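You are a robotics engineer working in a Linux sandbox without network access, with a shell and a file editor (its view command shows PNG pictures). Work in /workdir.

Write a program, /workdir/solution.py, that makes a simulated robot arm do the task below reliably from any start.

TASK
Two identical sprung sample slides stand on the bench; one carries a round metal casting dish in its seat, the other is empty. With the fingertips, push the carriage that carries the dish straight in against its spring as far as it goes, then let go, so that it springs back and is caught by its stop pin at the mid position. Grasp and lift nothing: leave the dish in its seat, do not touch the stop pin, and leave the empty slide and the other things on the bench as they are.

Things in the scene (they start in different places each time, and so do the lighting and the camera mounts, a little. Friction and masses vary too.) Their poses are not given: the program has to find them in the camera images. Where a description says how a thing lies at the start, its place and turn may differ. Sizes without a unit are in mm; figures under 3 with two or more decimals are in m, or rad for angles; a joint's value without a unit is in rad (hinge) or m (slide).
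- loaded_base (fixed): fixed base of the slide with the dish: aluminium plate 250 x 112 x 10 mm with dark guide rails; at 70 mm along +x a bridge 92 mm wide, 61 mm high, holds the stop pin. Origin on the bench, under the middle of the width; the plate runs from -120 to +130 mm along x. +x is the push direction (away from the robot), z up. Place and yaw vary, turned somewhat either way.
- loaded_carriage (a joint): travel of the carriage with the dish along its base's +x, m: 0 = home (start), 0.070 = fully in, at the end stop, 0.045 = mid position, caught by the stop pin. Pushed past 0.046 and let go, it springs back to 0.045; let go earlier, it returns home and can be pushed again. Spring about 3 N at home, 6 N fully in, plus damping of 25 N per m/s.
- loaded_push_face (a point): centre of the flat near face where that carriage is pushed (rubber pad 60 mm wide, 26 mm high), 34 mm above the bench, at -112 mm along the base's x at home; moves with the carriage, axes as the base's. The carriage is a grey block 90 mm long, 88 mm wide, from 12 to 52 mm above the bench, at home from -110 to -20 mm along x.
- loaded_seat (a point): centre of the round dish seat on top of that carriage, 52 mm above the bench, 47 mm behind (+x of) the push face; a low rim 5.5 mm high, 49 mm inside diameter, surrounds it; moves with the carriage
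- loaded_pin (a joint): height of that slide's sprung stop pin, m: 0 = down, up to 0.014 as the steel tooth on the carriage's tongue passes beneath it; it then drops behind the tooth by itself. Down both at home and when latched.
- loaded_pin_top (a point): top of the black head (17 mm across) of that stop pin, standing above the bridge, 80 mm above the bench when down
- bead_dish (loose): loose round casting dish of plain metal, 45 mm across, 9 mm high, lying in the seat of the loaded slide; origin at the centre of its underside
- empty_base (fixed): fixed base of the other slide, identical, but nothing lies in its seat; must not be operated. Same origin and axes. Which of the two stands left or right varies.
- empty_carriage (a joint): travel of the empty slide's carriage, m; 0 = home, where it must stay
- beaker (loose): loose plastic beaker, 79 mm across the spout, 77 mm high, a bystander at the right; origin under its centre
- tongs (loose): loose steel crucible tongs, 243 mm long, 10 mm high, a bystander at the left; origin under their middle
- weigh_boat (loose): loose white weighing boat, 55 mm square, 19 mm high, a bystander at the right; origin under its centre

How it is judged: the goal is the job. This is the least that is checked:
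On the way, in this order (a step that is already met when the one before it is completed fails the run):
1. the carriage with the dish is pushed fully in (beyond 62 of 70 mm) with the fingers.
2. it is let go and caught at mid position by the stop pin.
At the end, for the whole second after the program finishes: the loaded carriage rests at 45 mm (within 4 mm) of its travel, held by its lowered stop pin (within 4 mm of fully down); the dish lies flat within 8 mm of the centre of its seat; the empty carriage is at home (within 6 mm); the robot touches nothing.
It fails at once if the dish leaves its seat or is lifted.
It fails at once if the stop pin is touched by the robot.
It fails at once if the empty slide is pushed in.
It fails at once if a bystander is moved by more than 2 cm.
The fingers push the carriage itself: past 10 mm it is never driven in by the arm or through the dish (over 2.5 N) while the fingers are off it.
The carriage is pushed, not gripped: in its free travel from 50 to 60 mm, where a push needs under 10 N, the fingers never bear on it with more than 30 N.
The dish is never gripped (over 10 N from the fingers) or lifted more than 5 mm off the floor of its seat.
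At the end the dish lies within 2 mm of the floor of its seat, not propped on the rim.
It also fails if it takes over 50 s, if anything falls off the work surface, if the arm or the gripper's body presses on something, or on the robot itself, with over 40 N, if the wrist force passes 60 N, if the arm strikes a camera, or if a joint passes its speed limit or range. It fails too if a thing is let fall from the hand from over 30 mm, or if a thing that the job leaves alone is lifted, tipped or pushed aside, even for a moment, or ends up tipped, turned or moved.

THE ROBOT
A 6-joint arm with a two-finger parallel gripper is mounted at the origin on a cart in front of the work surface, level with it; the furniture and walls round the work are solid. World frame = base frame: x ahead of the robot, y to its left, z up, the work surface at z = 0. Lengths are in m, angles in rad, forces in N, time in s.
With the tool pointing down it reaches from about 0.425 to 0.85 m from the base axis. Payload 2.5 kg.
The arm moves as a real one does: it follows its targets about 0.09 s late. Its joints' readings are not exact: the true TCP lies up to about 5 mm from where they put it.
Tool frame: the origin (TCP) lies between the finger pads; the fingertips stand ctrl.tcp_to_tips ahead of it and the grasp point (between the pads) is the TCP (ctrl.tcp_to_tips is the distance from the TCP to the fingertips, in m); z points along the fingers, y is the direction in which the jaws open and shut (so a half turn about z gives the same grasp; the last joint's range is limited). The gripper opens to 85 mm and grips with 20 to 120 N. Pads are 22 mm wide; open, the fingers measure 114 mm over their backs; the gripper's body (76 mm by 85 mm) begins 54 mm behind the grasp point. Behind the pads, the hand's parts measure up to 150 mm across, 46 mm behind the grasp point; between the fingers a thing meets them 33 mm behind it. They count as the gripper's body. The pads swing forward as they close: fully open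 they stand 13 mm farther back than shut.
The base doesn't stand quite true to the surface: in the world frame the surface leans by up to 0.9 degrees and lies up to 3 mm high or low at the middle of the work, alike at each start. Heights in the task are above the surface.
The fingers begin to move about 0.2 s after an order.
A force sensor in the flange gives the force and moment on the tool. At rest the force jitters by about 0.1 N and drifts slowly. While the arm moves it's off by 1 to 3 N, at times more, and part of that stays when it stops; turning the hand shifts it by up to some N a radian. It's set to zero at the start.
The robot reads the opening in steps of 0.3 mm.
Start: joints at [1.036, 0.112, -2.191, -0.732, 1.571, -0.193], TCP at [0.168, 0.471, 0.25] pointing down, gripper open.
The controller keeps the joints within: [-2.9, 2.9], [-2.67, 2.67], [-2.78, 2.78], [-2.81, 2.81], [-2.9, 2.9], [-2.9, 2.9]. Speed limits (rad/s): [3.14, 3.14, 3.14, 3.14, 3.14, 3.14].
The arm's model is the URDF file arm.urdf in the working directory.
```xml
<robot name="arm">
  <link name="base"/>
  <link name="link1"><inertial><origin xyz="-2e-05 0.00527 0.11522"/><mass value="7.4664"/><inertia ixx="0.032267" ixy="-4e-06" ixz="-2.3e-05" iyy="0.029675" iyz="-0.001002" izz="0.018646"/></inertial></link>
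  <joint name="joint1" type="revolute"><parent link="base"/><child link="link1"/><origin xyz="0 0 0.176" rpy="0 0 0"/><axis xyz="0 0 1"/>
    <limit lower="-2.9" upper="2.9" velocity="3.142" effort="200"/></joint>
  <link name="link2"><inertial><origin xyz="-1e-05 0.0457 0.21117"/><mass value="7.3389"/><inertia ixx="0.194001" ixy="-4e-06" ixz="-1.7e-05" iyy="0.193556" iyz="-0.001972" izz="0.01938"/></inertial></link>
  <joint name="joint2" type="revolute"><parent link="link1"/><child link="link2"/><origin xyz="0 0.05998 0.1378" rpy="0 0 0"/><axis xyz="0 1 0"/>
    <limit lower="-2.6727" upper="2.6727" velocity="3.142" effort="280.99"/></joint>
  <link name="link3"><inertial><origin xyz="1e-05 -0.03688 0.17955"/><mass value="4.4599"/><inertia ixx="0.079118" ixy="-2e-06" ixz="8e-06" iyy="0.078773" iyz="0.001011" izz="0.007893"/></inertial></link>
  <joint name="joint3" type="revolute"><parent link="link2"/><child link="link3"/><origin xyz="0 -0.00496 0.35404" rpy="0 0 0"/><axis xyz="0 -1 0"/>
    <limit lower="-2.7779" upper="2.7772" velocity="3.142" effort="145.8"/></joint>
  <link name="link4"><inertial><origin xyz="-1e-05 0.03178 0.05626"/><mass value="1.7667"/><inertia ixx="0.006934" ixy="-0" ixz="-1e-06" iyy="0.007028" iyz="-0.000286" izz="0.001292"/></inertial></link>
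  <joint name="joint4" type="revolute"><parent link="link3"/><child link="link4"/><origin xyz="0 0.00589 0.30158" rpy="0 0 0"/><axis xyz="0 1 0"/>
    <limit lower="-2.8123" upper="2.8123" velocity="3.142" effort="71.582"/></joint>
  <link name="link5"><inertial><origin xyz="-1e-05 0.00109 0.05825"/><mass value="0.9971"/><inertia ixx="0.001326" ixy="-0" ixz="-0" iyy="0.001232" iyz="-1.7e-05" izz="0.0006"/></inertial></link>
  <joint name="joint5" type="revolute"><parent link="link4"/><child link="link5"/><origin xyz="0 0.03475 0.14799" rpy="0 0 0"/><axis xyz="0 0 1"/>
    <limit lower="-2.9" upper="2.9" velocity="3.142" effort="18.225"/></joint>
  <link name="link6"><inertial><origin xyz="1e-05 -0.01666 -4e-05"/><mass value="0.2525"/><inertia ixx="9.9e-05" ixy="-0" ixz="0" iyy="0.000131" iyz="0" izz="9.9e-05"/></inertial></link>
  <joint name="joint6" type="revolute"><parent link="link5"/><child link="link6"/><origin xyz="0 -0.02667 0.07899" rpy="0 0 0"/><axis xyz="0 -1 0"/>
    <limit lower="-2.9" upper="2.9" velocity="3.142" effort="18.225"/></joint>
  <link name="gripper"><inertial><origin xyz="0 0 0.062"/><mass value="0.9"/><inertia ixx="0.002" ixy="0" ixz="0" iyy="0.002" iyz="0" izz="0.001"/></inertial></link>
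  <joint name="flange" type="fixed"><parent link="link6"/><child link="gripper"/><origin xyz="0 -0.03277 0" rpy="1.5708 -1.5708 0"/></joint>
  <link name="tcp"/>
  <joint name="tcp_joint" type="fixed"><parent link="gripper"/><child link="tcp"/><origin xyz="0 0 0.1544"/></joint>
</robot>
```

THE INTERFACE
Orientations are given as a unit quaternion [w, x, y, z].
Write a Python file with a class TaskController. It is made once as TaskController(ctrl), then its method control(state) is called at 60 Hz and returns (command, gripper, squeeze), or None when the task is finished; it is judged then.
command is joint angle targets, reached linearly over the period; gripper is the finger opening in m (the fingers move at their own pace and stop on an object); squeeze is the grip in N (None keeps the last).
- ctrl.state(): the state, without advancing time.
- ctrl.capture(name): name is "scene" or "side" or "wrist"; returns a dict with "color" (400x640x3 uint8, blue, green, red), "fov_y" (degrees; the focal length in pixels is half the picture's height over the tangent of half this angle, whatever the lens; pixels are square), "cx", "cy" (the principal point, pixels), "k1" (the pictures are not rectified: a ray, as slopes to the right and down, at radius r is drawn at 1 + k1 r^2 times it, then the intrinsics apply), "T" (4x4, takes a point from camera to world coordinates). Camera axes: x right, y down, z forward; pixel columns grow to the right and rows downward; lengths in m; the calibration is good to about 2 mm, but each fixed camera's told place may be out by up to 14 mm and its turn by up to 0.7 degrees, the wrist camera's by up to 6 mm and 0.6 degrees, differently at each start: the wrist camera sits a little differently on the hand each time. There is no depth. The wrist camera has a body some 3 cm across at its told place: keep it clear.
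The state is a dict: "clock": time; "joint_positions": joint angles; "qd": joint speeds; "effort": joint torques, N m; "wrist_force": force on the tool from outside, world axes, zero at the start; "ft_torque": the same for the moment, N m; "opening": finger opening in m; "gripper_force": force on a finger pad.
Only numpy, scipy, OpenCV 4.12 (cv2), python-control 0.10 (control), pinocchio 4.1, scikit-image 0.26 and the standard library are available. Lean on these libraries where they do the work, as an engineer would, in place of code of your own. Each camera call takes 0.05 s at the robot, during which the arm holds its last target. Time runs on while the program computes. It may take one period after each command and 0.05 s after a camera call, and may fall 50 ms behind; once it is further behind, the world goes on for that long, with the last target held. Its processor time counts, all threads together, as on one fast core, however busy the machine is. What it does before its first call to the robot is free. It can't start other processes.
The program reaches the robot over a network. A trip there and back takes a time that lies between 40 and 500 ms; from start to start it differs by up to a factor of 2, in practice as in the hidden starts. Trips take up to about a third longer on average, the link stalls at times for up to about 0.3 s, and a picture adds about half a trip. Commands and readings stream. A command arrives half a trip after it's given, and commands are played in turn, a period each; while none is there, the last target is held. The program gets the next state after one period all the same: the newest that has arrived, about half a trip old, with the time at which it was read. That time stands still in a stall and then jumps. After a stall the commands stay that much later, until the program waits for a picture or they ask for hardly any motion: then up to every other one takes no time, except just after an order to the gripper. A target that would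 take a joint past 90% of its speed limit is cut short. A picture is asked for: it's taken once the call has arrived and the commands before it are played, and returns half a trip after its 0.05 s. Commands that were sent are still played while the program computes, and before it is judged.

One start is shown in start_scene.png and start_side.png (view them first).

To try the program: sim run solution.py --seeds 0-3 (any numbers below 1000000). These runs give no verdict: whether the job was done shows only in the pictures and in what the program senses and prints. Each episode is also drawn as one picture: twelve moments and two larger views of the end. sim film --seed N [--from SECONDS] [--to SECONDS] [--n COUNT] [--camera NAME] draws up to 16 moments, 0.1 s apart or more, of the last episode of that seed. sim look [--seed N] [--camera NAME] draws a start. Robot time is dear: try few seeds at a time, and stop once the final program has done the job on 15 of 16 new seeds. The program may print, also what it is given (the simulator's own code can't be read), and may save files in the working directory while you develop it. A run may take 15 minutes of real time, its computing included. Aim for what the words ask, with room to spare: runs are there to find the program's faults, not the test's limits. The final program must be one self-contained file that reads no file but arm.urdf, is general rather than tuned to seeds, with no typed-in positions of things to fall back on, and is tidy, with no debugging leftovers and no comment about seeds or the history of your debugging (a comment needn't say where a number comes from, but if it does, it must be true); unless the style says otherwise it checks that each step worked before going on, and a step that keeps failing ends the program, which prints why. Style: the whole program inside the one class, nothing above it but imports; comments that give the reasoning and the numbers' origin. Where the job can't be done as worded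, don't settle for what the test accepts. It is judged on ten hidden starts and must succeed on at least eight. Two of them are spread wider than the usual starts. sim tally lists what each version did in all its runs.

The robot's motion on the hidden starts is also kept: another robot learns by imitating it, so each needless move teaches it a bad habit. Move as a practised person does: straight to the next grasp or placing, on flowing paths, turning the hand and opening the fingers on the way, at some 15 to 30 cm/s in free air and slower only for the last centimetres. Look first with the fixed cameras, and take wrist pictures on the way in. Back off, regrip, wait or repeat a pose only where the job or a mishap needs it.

```bash
cd /workdir; ls -la; sim --help; nproc
```

View /workdir/start_scene.png

View /workdir/start_side.png

```text
total 848
drwxr-xr-x  3 agent agent   4096 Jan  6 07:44 .
drwxr-xr-x 23 root  root    4096 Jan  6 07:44 ..
-rw-r--r--  1 agent agent   3065 Jan  1  1970 arm.urdf
drwxr-xr-x  2 agent agent   4096 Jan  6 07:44 pics
-rw-r--r--  1 agent agent 421684 Jan  1  1970 start_scene.png
-rw-r--r--  1 agent agent 426580 Jan  1  1970 start_side.png
usage: sim [-h] {run,look,film,tally} ...

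positional arguments:
  {run,look,film,tally}

options:
  -h, --help            show this help message and exit
4
```

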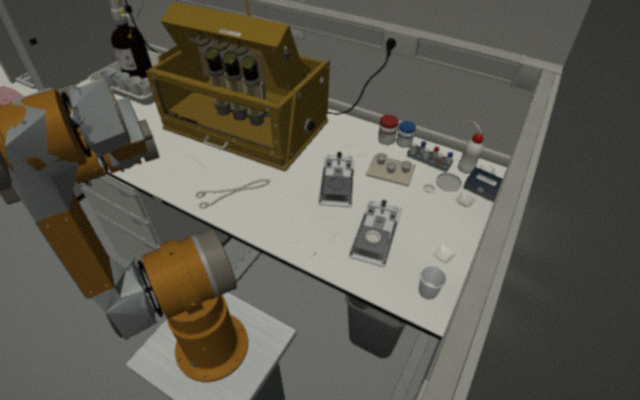

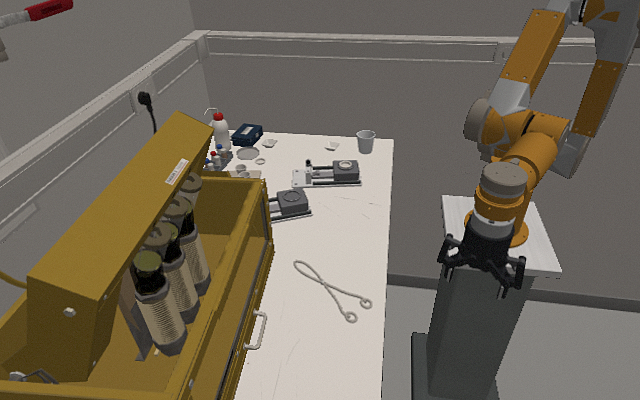

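```bash
cd /workdir; for c in run look film tally; do sim $c --help; done; ls pics; sim tally; cat arm.urdf | head -5; python3 -c "import cv2,pinocchio,scipy;print(cv2.__version__,scipy.__version__)"; python3 -c "import matplotlib; print('mpl')"
```

```text
usage: sim run [-h] [--seeds SEEDS] [--film] program

positional arguments:
  program

options:
  -h, --help     show this help message and exit
  --seeds SEEDS
  --film
usage: sim look [-h] [--seed SEED] [--camera CAMERA]

options:
  -h, --help       show this help message and exit
  --seed SEED
  --camera CAMERA
usage: sim film [-h] [--seed SEED] [--from START] [--to STOP] [--n N]
                [--camera CAMERA]

options:
  -h, --help       show this help message and exit
  --seed SEED
  --from START
  --to STOP
  --n N
  --camera CAMERA
usage: sim tally [-h] [program]

positional arguments:
  program

options:
  -h, --help  show this help message and exit
no runs yet
<robot name="arm">
  <link name="base"/>
  <link name="link1"><inertial><origin xyz="-2e-05 0.00527 0.11522"/><mass value="7.4664"/><inertia ixx="0.032267" ixy="-4e-06" ixz="-2.3e-05" iyy="0.029675" iyz="-0.001002" izz="0.018646"/></inertial></link>
  <joint name="joint1" type="revolute"><parent link="base"/><child link="link1"/><origin xyz="0 0 0.176" rpy="0 0 0"/><axis xyz="0 0 1"/>
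    <limit lower="-2.9" upper="2.9" velocity="3.142" effort="200"/></joint>
4.12.0 1.16.1
mpl
```

```bash
cd /workdir; for s in 1 2 3 4 5 6; do sim look --seed $s --camera scene; done; sim look --seed 1 --camera side; sim look --seed 1 --camera wrist; ls pics
```

```text
picture: /workdir/pics/look_1.png
picture: /workdir/pics/look_2.png
picture: /workdir/pics/look_3.png
picture: /workdir/pics/look_4.png
picture: /workdir/pics/look_5.png
picture: /workdir/pics/look_6.png
picture: /workdir/pics/look_7.png
picture: /workdir/pics/look_8.png
look_1.png
look_2.png
look_3.png
look_4.png
look_5.png
look_6.png
look_7.png
look_8.png
```

```bash
cd /workdir; python3 -c "
import cv2,numpy as np
I=[cv2.imread(f'pics/look_{i}.png') for i in range(1,9)]
print([i.shape for i in I])
cv2.imwrite('m.png',np.vstack([np.hstack(I[i:i+2]) for i in range(0,8,2)]))"
```

View /workdir/m.png

```text
[(400, 640, 3), (400, 640, 3), (400, 640, 3), (400, 640, 3), (400, 640, 3), (400, 640, 3), (400, 640, 3), (400, 640, 3)]
```

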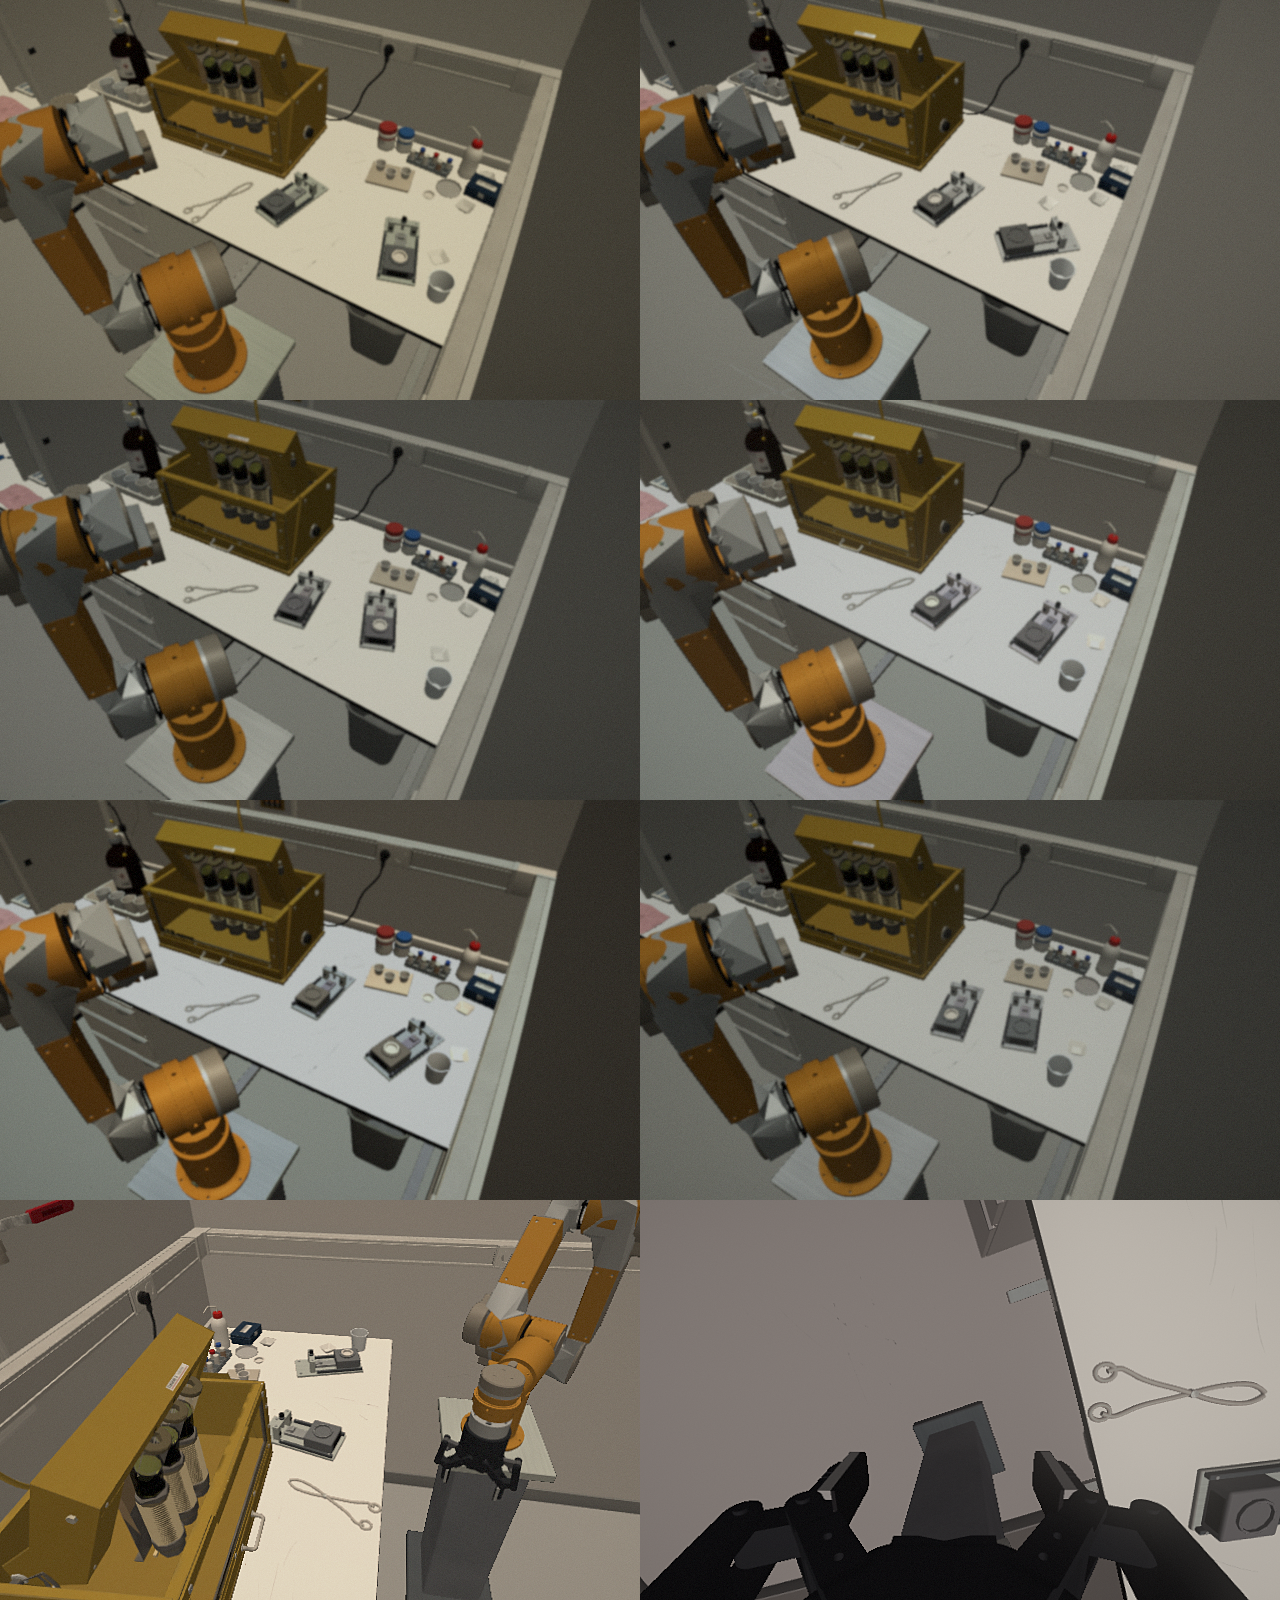

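```bash
cd /workdir; mkdir -p data; cat > grab.py <<'E'
import numpy as np, pickle, glob
class TaskController:
    def __init__(s, ctrl):
        s.c=ctrl
        d={'s0':ctrl.state()}
        for n in ('scene','side','wrist'):
            d[n]=ctrl.capture(n); print(n, ctrl.state()['clock'])
        d['s1']=ctrl.state()
        print(ctrl.tcp_to_tips, [a for a in dir(ctrl) if a[0]!='_'])
        import hashlib
        pickle.dump(d,open('data/g_%d.pkl'%len(glob.glob('data/g_*')),'wb'))
        np.set_printoptions(precision=4,suppress=True)
        for n in ('scene','side','wrist'): print({k:v for k,v in d[n].items() if k!='color'})
        print(d['s0'])
    def control(s, st): return None
E
time sim run grab.py --seeds 1; time sim run grab.py --seeds 2; ls data pics
```

```text
seed 1: ran (1.66 s)
  peaks (forces smoothed over 0.04 s; joint_speed as a share of its limit): {'wrist_N': 0.03, 'joint_speed': 0.0}
  printed:
    scene 0.0917
    side 0.2167
    wrist 0.3417
    0.019 ['PlanningError', 'capture', 'state', 'tcp_to_tips']
    {'fov_y': 52.424256018758044, 'cx': 320.8368546670873, 'cy': 200.11674304660113, 'k1': -0.06965002845645918, 'T': array([[ 0.4972, -0.611 ,  0.616 , -0.2352],
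           [-0.8676, -0.3538,  0.3494, -0.4523],
           [ 0.0044, -0.7082, -0.706 ,  0.9895],
           [ 0.    ,  0.    ,  0.    ,  1.    ]])}
    {'fov_y': 51.417328877379084, 'cx': 322.9961567615548, 'cy': 192.64607926251472, 'k1': 0.030237813641155072, 'T': array([[-0.9874, -0.0916,  0.1291,  0.3552],
           [-0.1583,  0.5875, -0.7936,  1.0416],
           [-0.0031, -0.804 , -0.5946,  0.8678],
           [ 0.    ,  0.    ,  0.    ,  1.    ]])}
    {'fov_y': 71.49295393207044, 'cx': 319.11757691207333, 'cy': 201.56140154669419, 'k1': -0.03736946122591733, 'T': array([[ 0.9427, -0.3204, -0.0932,  0.1908],
           [-0.3337, -0.9057, -0.2613,  0.5355],
           [-0.0007,  0.2774, -0.9607,  0.3719],
           [ 0.    ,  0.    ,  0.    ,  1.    ]])}
    {'clock': 0.0, 'joint_positions': array([ 1.0365,  0.1115, -2.1911, -0.7272,  1.5708, -0.1925]), 'qd': array([-0.0001,  0.    , -0.0004,  0.0001,  0.0006,  0.0003]), 'effort': array([  0.1364, -29.9641,  22.4302,  -5.9036,   0.0724,   0.0621]), 'wrist_force': array([0., 0., 0.]), 'ft_torque': array([0.0129, 0.0086, 0.0049]), 'gripper_force': 0.0, 'opening': 0.08550500000000001}
1 run
seed 2: ran (1.72 s)
  peaks (forces smoothed over 0.04 s; joint_speed as a share of its limit): {'wrist_N': 0.03, 'joint_speed': 0.0}
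  printed:
    scene 0.1083
    side 0.25
    wrist 0.3917
    0.019 ['PlanningError', 'capture', 'state', 'tcp_to_tips']
    {'fov_y': 52.424256018758044, 'cx': 320.8368546670873, 'cy': 200.11674304660113, 'k1': -0.06965002845645918, 'T': array([[ 0.4982, -0.6155,  0.6107, -0.262 ],
           [-0.867 , -0.3587,  0.3459, -0.4668],
           [ 0.0061, -0.7018, -0.7123,  0.9953],
           [ 0.    ,  0.    ,  0.    ,  1.    ]])}
    {'fov_y': 51.417328877379084, 'cx': 322.9961567615548, 'cy': 192.64607926251472, 'k1': 0.030237813641155072, 'T': array([[-0.9838, -0.0865,  0.1572,  0.3625],
           [-0.1776,  0.5932, -0.7852,  1.0415],
           [-0.0254, -0.8004, -0.5989,  0.8643],
           [ 0.    ,  0.    ,  0.    ,  1.    ]])}
    {'fov_y': 71.49295393207044, 'cx': 319.11757691207333, 'cy': 201.56140154669419, 'k1': -0.03736946122591733, 'T': array([[ 0.9427, -0.3204, -0.0932,  0.1908],
           [-0.3337, -0.9057, -0.2613,  0.5355],
           [-0.0007,  0.2774, -0.9607,  0.3719],
           [ 0.    ,  0.    ,  0.    ,  1.    ]])}
    {'clock': 0.0, 'joint_positions': array([ 1.0365,  0.1115, -2.1911, -0.7272,  1.5708, -0.1925]), 'qd': array([-0.0002, -0.0004,  0.0006,  0.0004,  0.0002, -0.0008]), 'effort': array([  0.1222, -30.0229,  22.3945,  -5.9148,   0.0047,  -0.0481]), 'wrist_force': array([0., 0., 0.]), 'ft_torque': array([-0.0002,  0.0019,  0.0014]), 'gripper_force': 0.0, 'opening': 0.08550500000000001}
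1 run
data:
g_0.pkl
g_1.pkl

pics:
look_1.png
look_2.png
look_3.png
look_4.png
look_5.png
look_6.png
look_7.png
look_8.png

real	0m3.851s
user	0m0.022s
sys	0m0.008s

real	0m3.856s
user	0m0.016s
sys	0m0.015s
```

```bash
cd /workdir; cat > u.py <<'E'
import numpy as np, cv2, pickle, pinocchio as pin
np.set_printoptions(precision=4,suppress=True,linewidth=150)
def proj(c,P):
    T=c['T'];p=(P-T[:3,3])@T[:3,:3];s=p[...,:2]/p[...,2:]
    s=s*(1+c['k1']*(s*s).sum(-1,keepdims=True));f=200/np.tan(np.radians(c['fov_y'])/2)
    return s*f+[c['cx'],c['cy']]
def ortho(c,z,x0=.3,x1=1.,y0=-.55,y1=.5,r=.001):
    X,Y=np.meshgrid(np.arange(x1,x0,-r),np.arange(y1,y0,-r),indexing='ij')
    uv=proj(c,np.stack([X,Y,0*X+z],-1)).astype('f4')
    return cv2.remap(c['color'],uv[...,0],uv[...,1],cv2.INTER_CUBIC)
m=pin.buildModelFromUrdf('arm.urdf');dd=m.createData()
def fk(q):
    pin.framesForwardKinematics(m,dd,np.array(q));return dd.oMf[m.getFrameId('tcp')].homogeneous.copy()
E
python3 -c "
from u import *
D=[pickle.load(open(f'data/g_{i}.pkl','rb')) for i in (0,1)]
for d in D:
  F=fk(d['s0']['joint_positions']);print(F);print(np.linalg.inv(F)@d['wrist']['T'])
cv2.imwrite('m.png',np.vstack([np.hstack([ortho(d[n],0.03) for n in ('scene','side')]) for d in D]))
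"
```

View /workdir/m.png

```text
[[ 0.3352  0.9421 -0.0024  0.1671]
 [ 0.9421 -0.3352 -0.004   0.4702]
 [-0.0046 -0.0009 -1.      0.2492]
 [ 0.      0.      0.      1.    ]]
[[ 0.0016 -0.962  -0.273   0.069 ]
 [ 1.      0.0015  0.0006  0.0004]
 [-0.0002 -0.273   0.962  -0.1229]
 [ 0.      0.      0.      1.    ]]
[[ 0.3352  0.9421 -0.0024  0.1671]
 [ 0.9421 -0.3352 -0.004   0.4702]
 [-0.0046 -0.0009 -1.      0.2492]
 [ 0.      0.      0.      1.    ]]
[[ 0.0016 -0.962  -0.273   0.0689]
 [ 1.      0.0015  0.0006  0.0004]
 [-0.0002 -0.273   0.962  -0.123 ]
 [ 0.      0.      0.      1.    ]]
```

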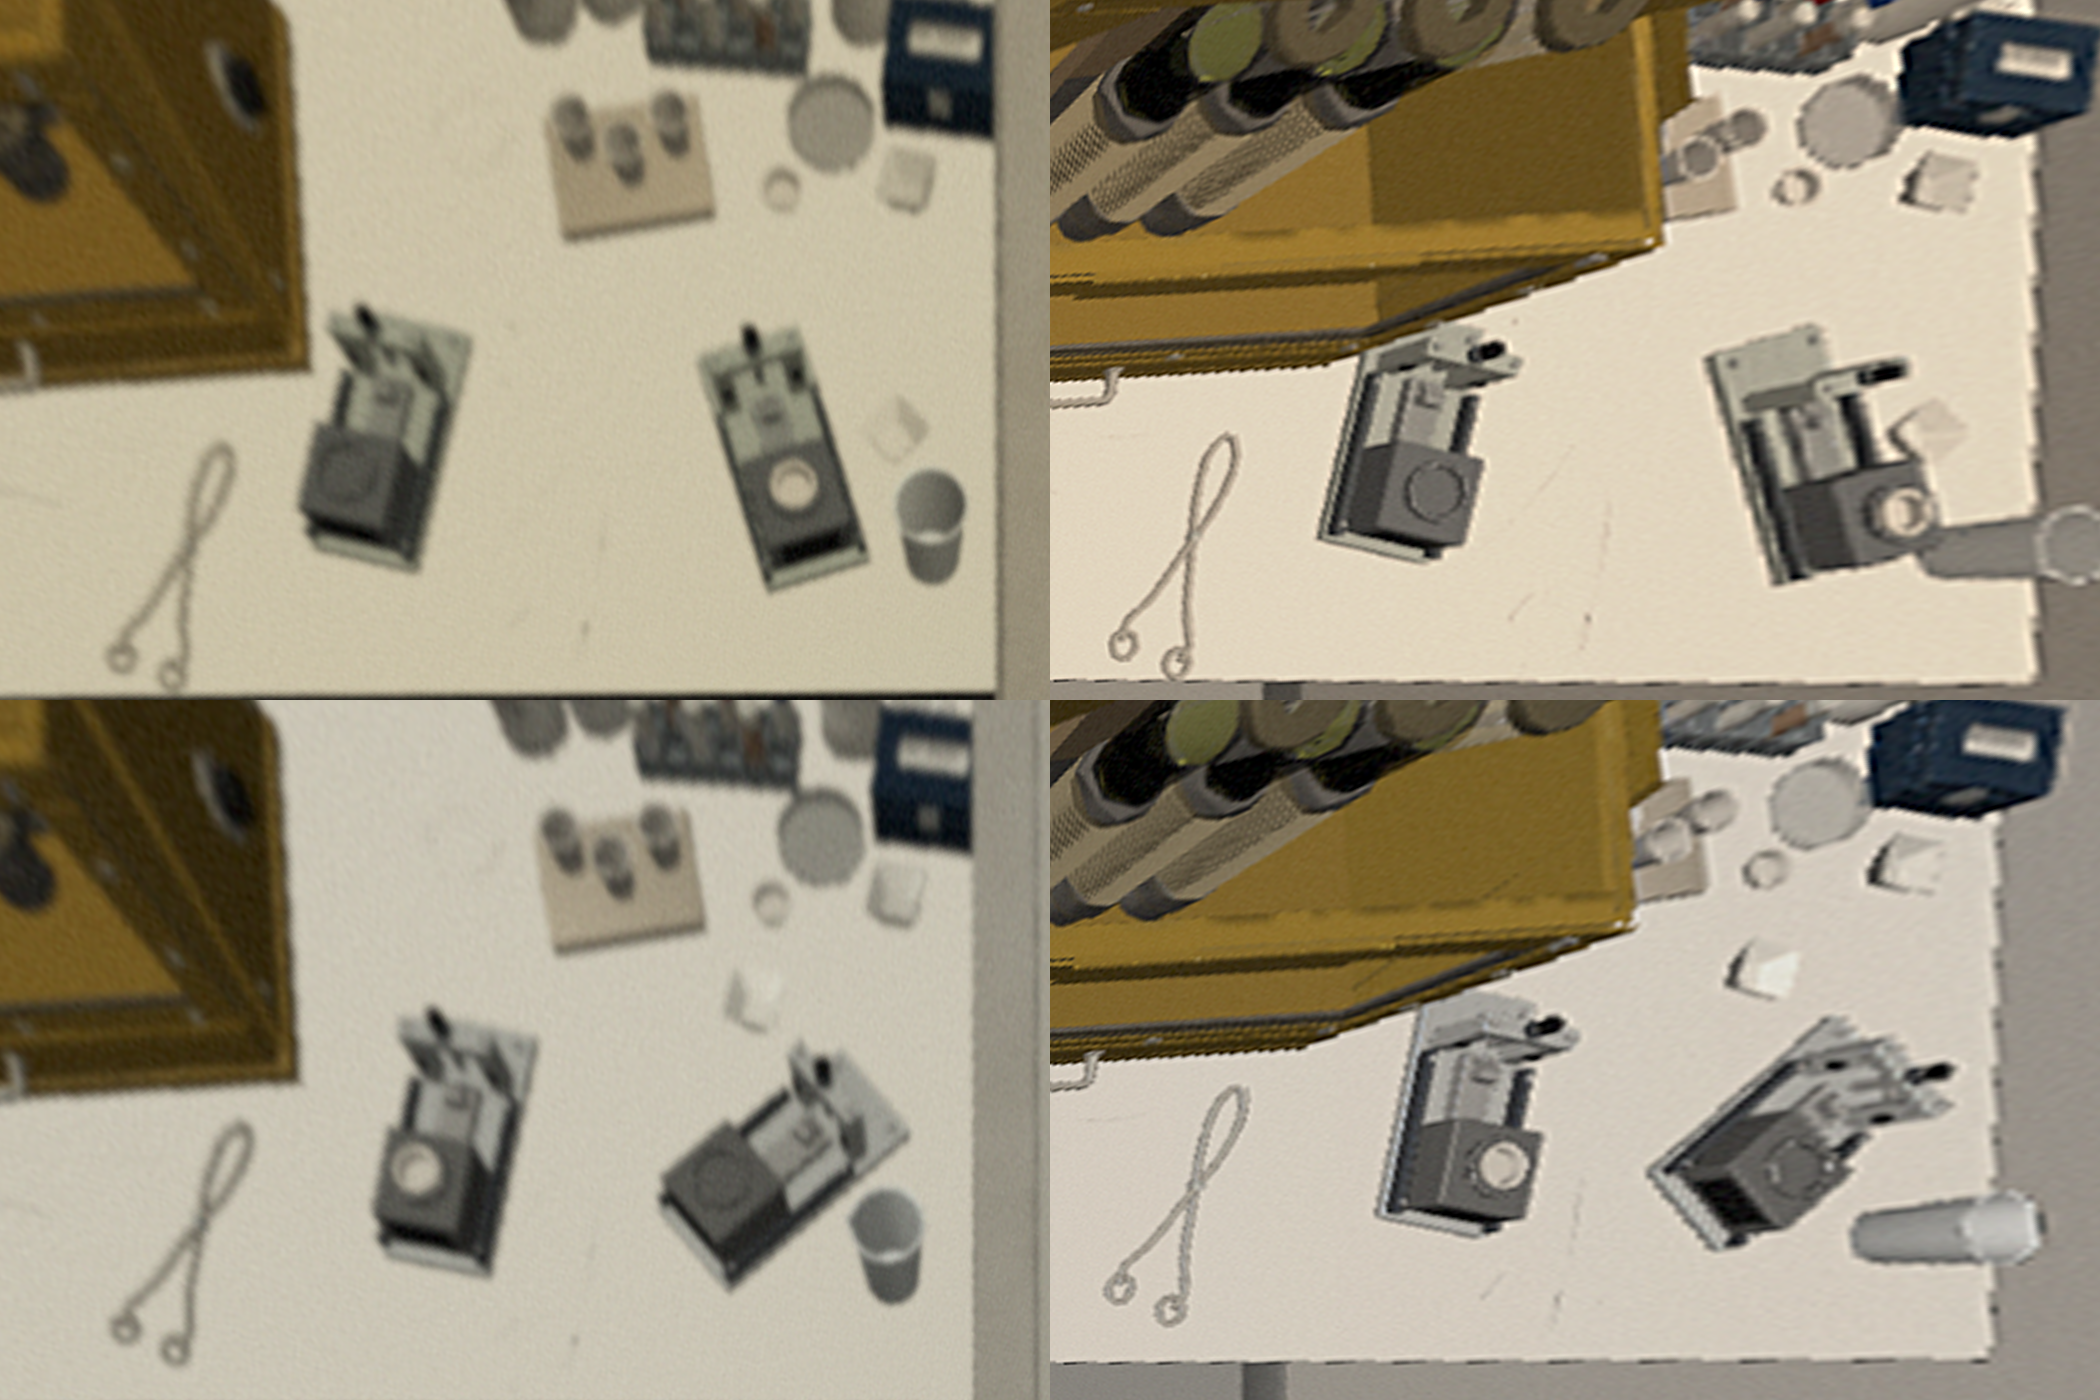

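```bash
cd /workdir; cat >> u.py <<'E'
from scipy.spatial.transform import Rotation as Ro
def Rt(yaw,tilt): return (Ro.from_euler('z',yaw)*Ro.from_euler('y',-tilt)*Ro.from_euler('x',np.pi)).as_matrix()
def ik(p,R,q):
    q=np.array(q,float);f=m.getFrameId('tcp')
    for i in range(100):
        F=fk(q);e=np.r_[p-F[:3,3],pin.log3(R@F[:3,:3].T)]
        J=pin.computeFrameJacobian(m,dd,q,f,pin.LOCAL_WORLD_ALIGNED)
        q+=np.clip(np.linalg.lstsq(J,e,rcond=None)[0],-.2,.2)
    return q,np.linalg.norm(e)
q0=[1.036, 0.112, -2.191, -0.732, 1.571, -0.193]
E
python3 -c "
from u import *
for tilt in (0,10,20):
 for x in (.36,.39,.42,.46,.5):
  for z in (.045,.16):
   q,e=ik(np.array([x,0,z]),Rt(0,np.radians(tilt)),q0);fk(q);print(tilt,x,z,q,round(e,5),dd.oMi[4].translation)
"
for s in 7 8 9 10 11 12 13 14 15 16 17 18; do sim look --seed $s --camera scene; done >/dev/null
python3 -c "
import cv2,numpy as np
I=[cv2.imread(f'pics/look_{i}.png')[110:340,160:540] for i in range(9,21)]
cv2.imwrite('m.png',cv2.resize(np.vstack([np.hstack(I[i:i+3]) for i in range(0,12,3)]),None,fx=1.5,fy=1.5))"
```

View /workdir/m.png

```text
0 0.36 0.045 [-0.269  -0.1706 -2.991  -1.5274  1.5708 -0.269 ] 0.18934 [0.05   0.0494 0.3765]
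0 0.36 0.16 [-0.269   0.1204 -2.7611 -1.3107  1.5708 -0.269 ] 0.0 [0.1319 0.0268 0.3738]
0 0.39 0.045 [-0.2478  0.3075 -3.2682 -1.932   1.5708 -0.2478] 0.21051 [-0.0041  0.0639  0.3776]
0 0.39 0.16 [-0.2478  0.1785 -2.6661 -1.2738  1.5708 -0.2478] 0.0 [0.1614 0.022  0.3738]
0 0.42 0.045 [-0.2298  0.8448 -2.5749 -1.8489  1.5708 -0.2298] 0.0 [0.1911 0.0179 0.2588]
0 0.42 0.16 [-0.2298  0.233  -2.5698 -1.232   1.5708 -0.2298] 0.0 [0.1911 0.0179 0.3738]
0 0.46 0.045 [-0.2095  0.8072 -2.4433 -1.6797  1.5708 -0.2095] 0.0 [0.2308 0.0132 0.2588]
0 0.46 0.16 [-0.2095  0.3032 -2.4391 -1.1715  1.5708 -0.2095] 0.0 [0.2308 0.0132 0.3738]
0 0.5 0.045 [-0.1925  0.8008 -2.3089 -1.5389  1.5708 -0.1925] 0.0 [0.2706 0.0093 0.2588]
0 0.5 0.16 [-0.1925  0.3725 -2.3052 -1.107   1.5708 -0.1925] 0.0 [0.2706 0.0093 0.3738]
10 0.36 0.045 [-0.3008  0.1213 -2.991  -1.532   1.6223 -0.2965] 0.41596 [0.0674 0.0429 0.3638]
10 0.36 0.16 [-0.3008 -0.5233 -3.2882 -1.1086  1.6223 -0.2965] 0.12929 [-0.045   0.0777  0.34  ]
10 0.39 0.045 [-0.2745  0.6061 -3.337  -1.932   1.6179 -0.2706] 0.45128 [0.0021 0.0627 0.395 ]
10 0.39 0.16 [-0.2745 -0.3284 -3.2688 -1.2102  1.6179 -0.2706] 0.19535 [-0.0354  0.0732  0.3534]
10 0.42 0.045 [-0.2525  1.1328 -2.6223 -2.3534  1.6142 -0.2489] 0.0 [0.1575 0.0223 0.2174]
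10 0.42 0.16 [-0.2525  0.4412 -2.7143 -1.7538  1.6142 -0.2489] 0.0 [0.1575 0.0223 0.3324]
10 0.46 0.045 [-0.2282  1.031  -2.5036 -2.1339  1.6101 -0.2248] 0.0 [0.1971 0.0168 0.2172]
10 0.46 0.16 [-0.2282  0.4542 -2.5782 -1.6316  1.6101 -0.2248] 0.0 [0.1971 0.0168 0.3322]
10 0.5 0.045 [-0.2082  0.9779 -2.3789 -1.9569  1.6067 -0.2051] 0.0 [0.2368 0.0122 0.217 ]
10 0.5 0.16 [-0.2082  0.4864 -2.4424 -1.5288  1.6067 -0.2051] 0.0 [0.2368 0.0122 0.332 ]
20 0.36 0.045 [-0.34    0.2507 -2.991  -1.532   1.6851 -0.3209] 0.69648 [0.0747 0.0382 0.3567]
20 0.36 0.16 [-0.34   -0.2522 -2.991  -1.532   1.6851 -0.3209] 0.1963 [0.0485 0.0475 0.3792]
20 0.39 0.045 [-0.3067  0.3029 -2.991  -1.532   1.6742 -0.2892] 0.76193 [0.0754 0.04   0.3536]
20 0.39 0.16 [-0.3067 -0.1224 -2.991  -1.532   1.6742 -0.2892] 0.33449 [0.0547 0.0466 0.3748]
20 0.42 0.045 [-0.2794  0.3552 -2.991  -1.532   1.6653 -0.2634] 0.82755 [0.0763 0.0415 0.3505]
20 0.42 0.16 [-0.2794  0.8355 -2.8016 -2.4029  1.6653 -0.2634] 0.0 [0.1313 0.0257 0.286 ]
20 0.46 0.045 [-0.2499  1.2864 -2.4908 -2.5454  1.6555 -0.2354] 0.0 [0.1709 0.0193 0.1705]
20 0.46 0.16 [-0.2499  0.7309 -2.6639 -2.163   1.6555 -0.2354] 0.0 [0.1709 0.0193 0.2855]
20 0.5 0.045 [-0.226   1.1959 -2.3817 -2.3477  1.6475 -0.2128] 0.0 [0.2106 0.0141 0.1701]
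20 0.5 0.16 [-0.226   0.6954 -2.5283 -1.9938  1.6475 -0.2128] 0.0 [0.2106 0.0141 0.2851]
```

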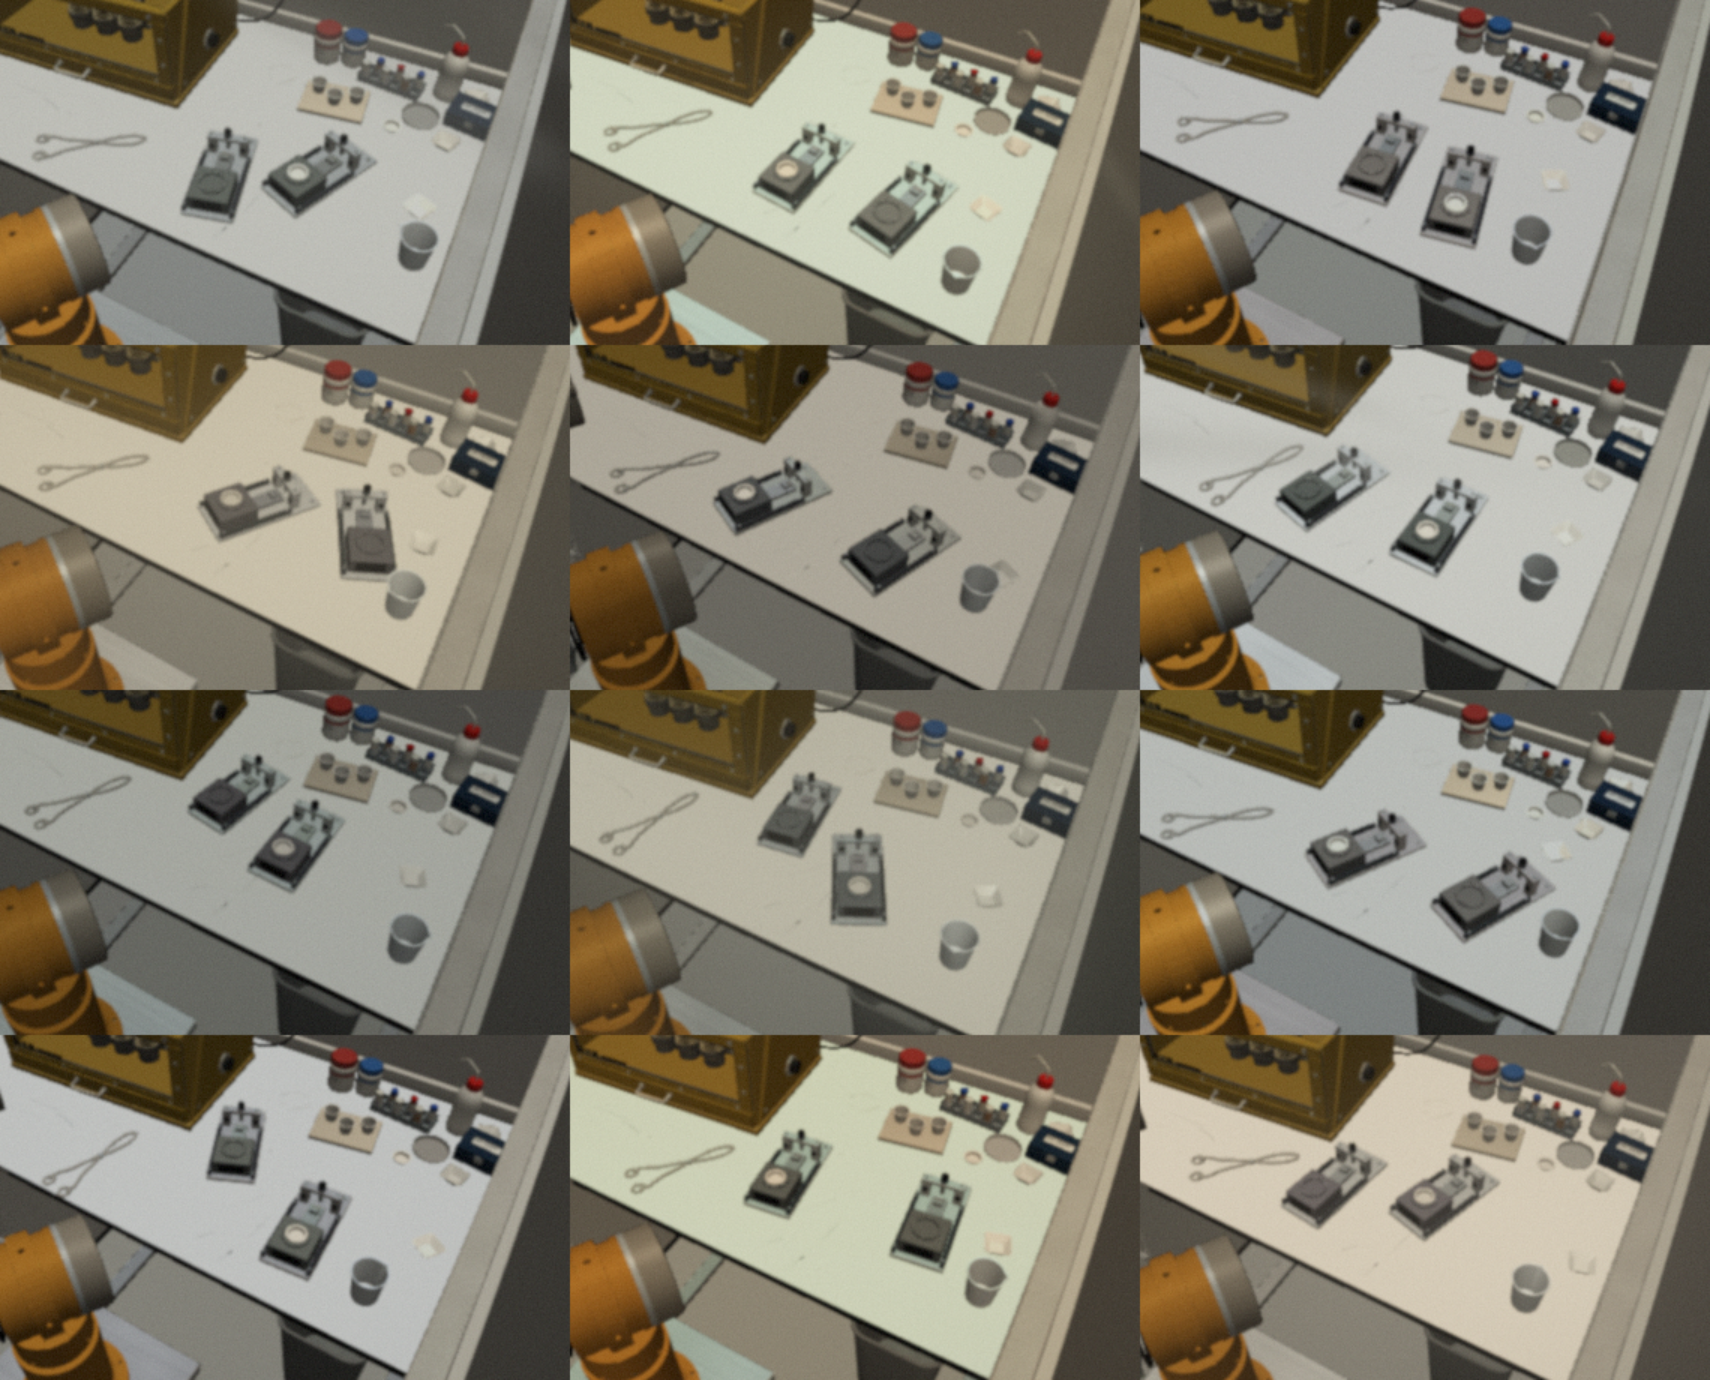

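```bash
cd /workdir; (cat u.py; cat <<'E'
class TaskController:
    def __init__(s, ctrl):
        s.c=ctrl; s.g=s.run()
    def run(s):
        q=np.array(s.c.state()['joint_positions']);out=[]
        yaw=np.radians(16);u=np.array([np.cos(yaw),np.sin(yaw),0]);F=np.array([.452,-.312,0])
        for dx,z,T in ((0,.2,4.5),(-.025,.15,.8),(.06,.15,.8)):
            q1,e=ik(F+u*dx+[0,0,z],Rt(yaw,0),q)
            for t in np.linspace(0,1,int(T*60)):
                yield q+(q1-q)*(10*t**3-15*t**4+6*t**5),0.,20
            q=q1
            c=s.c.capture('wrist');out.append((c,s.c.state()))
            c=s.c.capture('wrist');out.append((c,s.c.state()))
        pickle.dump(out,open('data/w1.pkl','wb'))
    def control(s, st): return next(s.g,None)
E
) > probe.py; sim run probe.py --seeds 1; python3 -c "
from u import *
o=pickle.load(open('data/w1.pkl','rb'))
for c,s in o: print(s['clock'],c['T'][:3,3],(np.linalg.inv(fk(s['joint_positions']))@c['T'])[:3,3],s['wrist_force'],s['opening'])
cv2.imwrite('m.png',cv2.resize(np.vstack([np.hstack([o[i][0]['color'],o[i+1][0]['color']]) for i in (0,2,4)]),None,fx=1.5,fy=1.5,interpolation=cv2.INTER_CUBIC))"
```

View /workdir/m.png

```text
seed 1: ran (8.14 s)
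  peaks (forces smoothed over 0.04 s; joint_speed as a share of its limit): {'wrist_N': 2.35, 'joint_speed': 0.24}
seed 1 drawn, picture: /workdir/pics/film_3_1.png
1 run
4.6083 [ 0.5185 -0.293   0.3229] [ 0.069   0.0003 -0.1229] [-3.1194 -0.2331 -0.5238] 0.0
4.725 [ 0.5185 -0.2932  0.3229] [ 0.069   0.0004 -0.1229] [-2.9824 -0.367  -0.2611] 0.0
5.6583 [ 0.4946 -0.3005  0.2727] [ 0.0691  0.0004 -0.1228] [-3.4107 -0.2359  0.1645] 0.0
5.775 [ 0.4946 -0.3006  0.2732] [ 0.069   0.0004 -0.1231] [-3.4697 -0.15    0.1268] 0.0
6.6917 [ 0.5751 -0.2767  0.2725] [ 0.0682  0.0003 -0.1229] [-2.9651 -0.1672  0.5012] 0.0
6.825 [ 0.5758 -0.2767  0.2725] [ 0.0689  0.0005 -0.1231] [-3.1295 -0.0664  0.3535] 0.0
```

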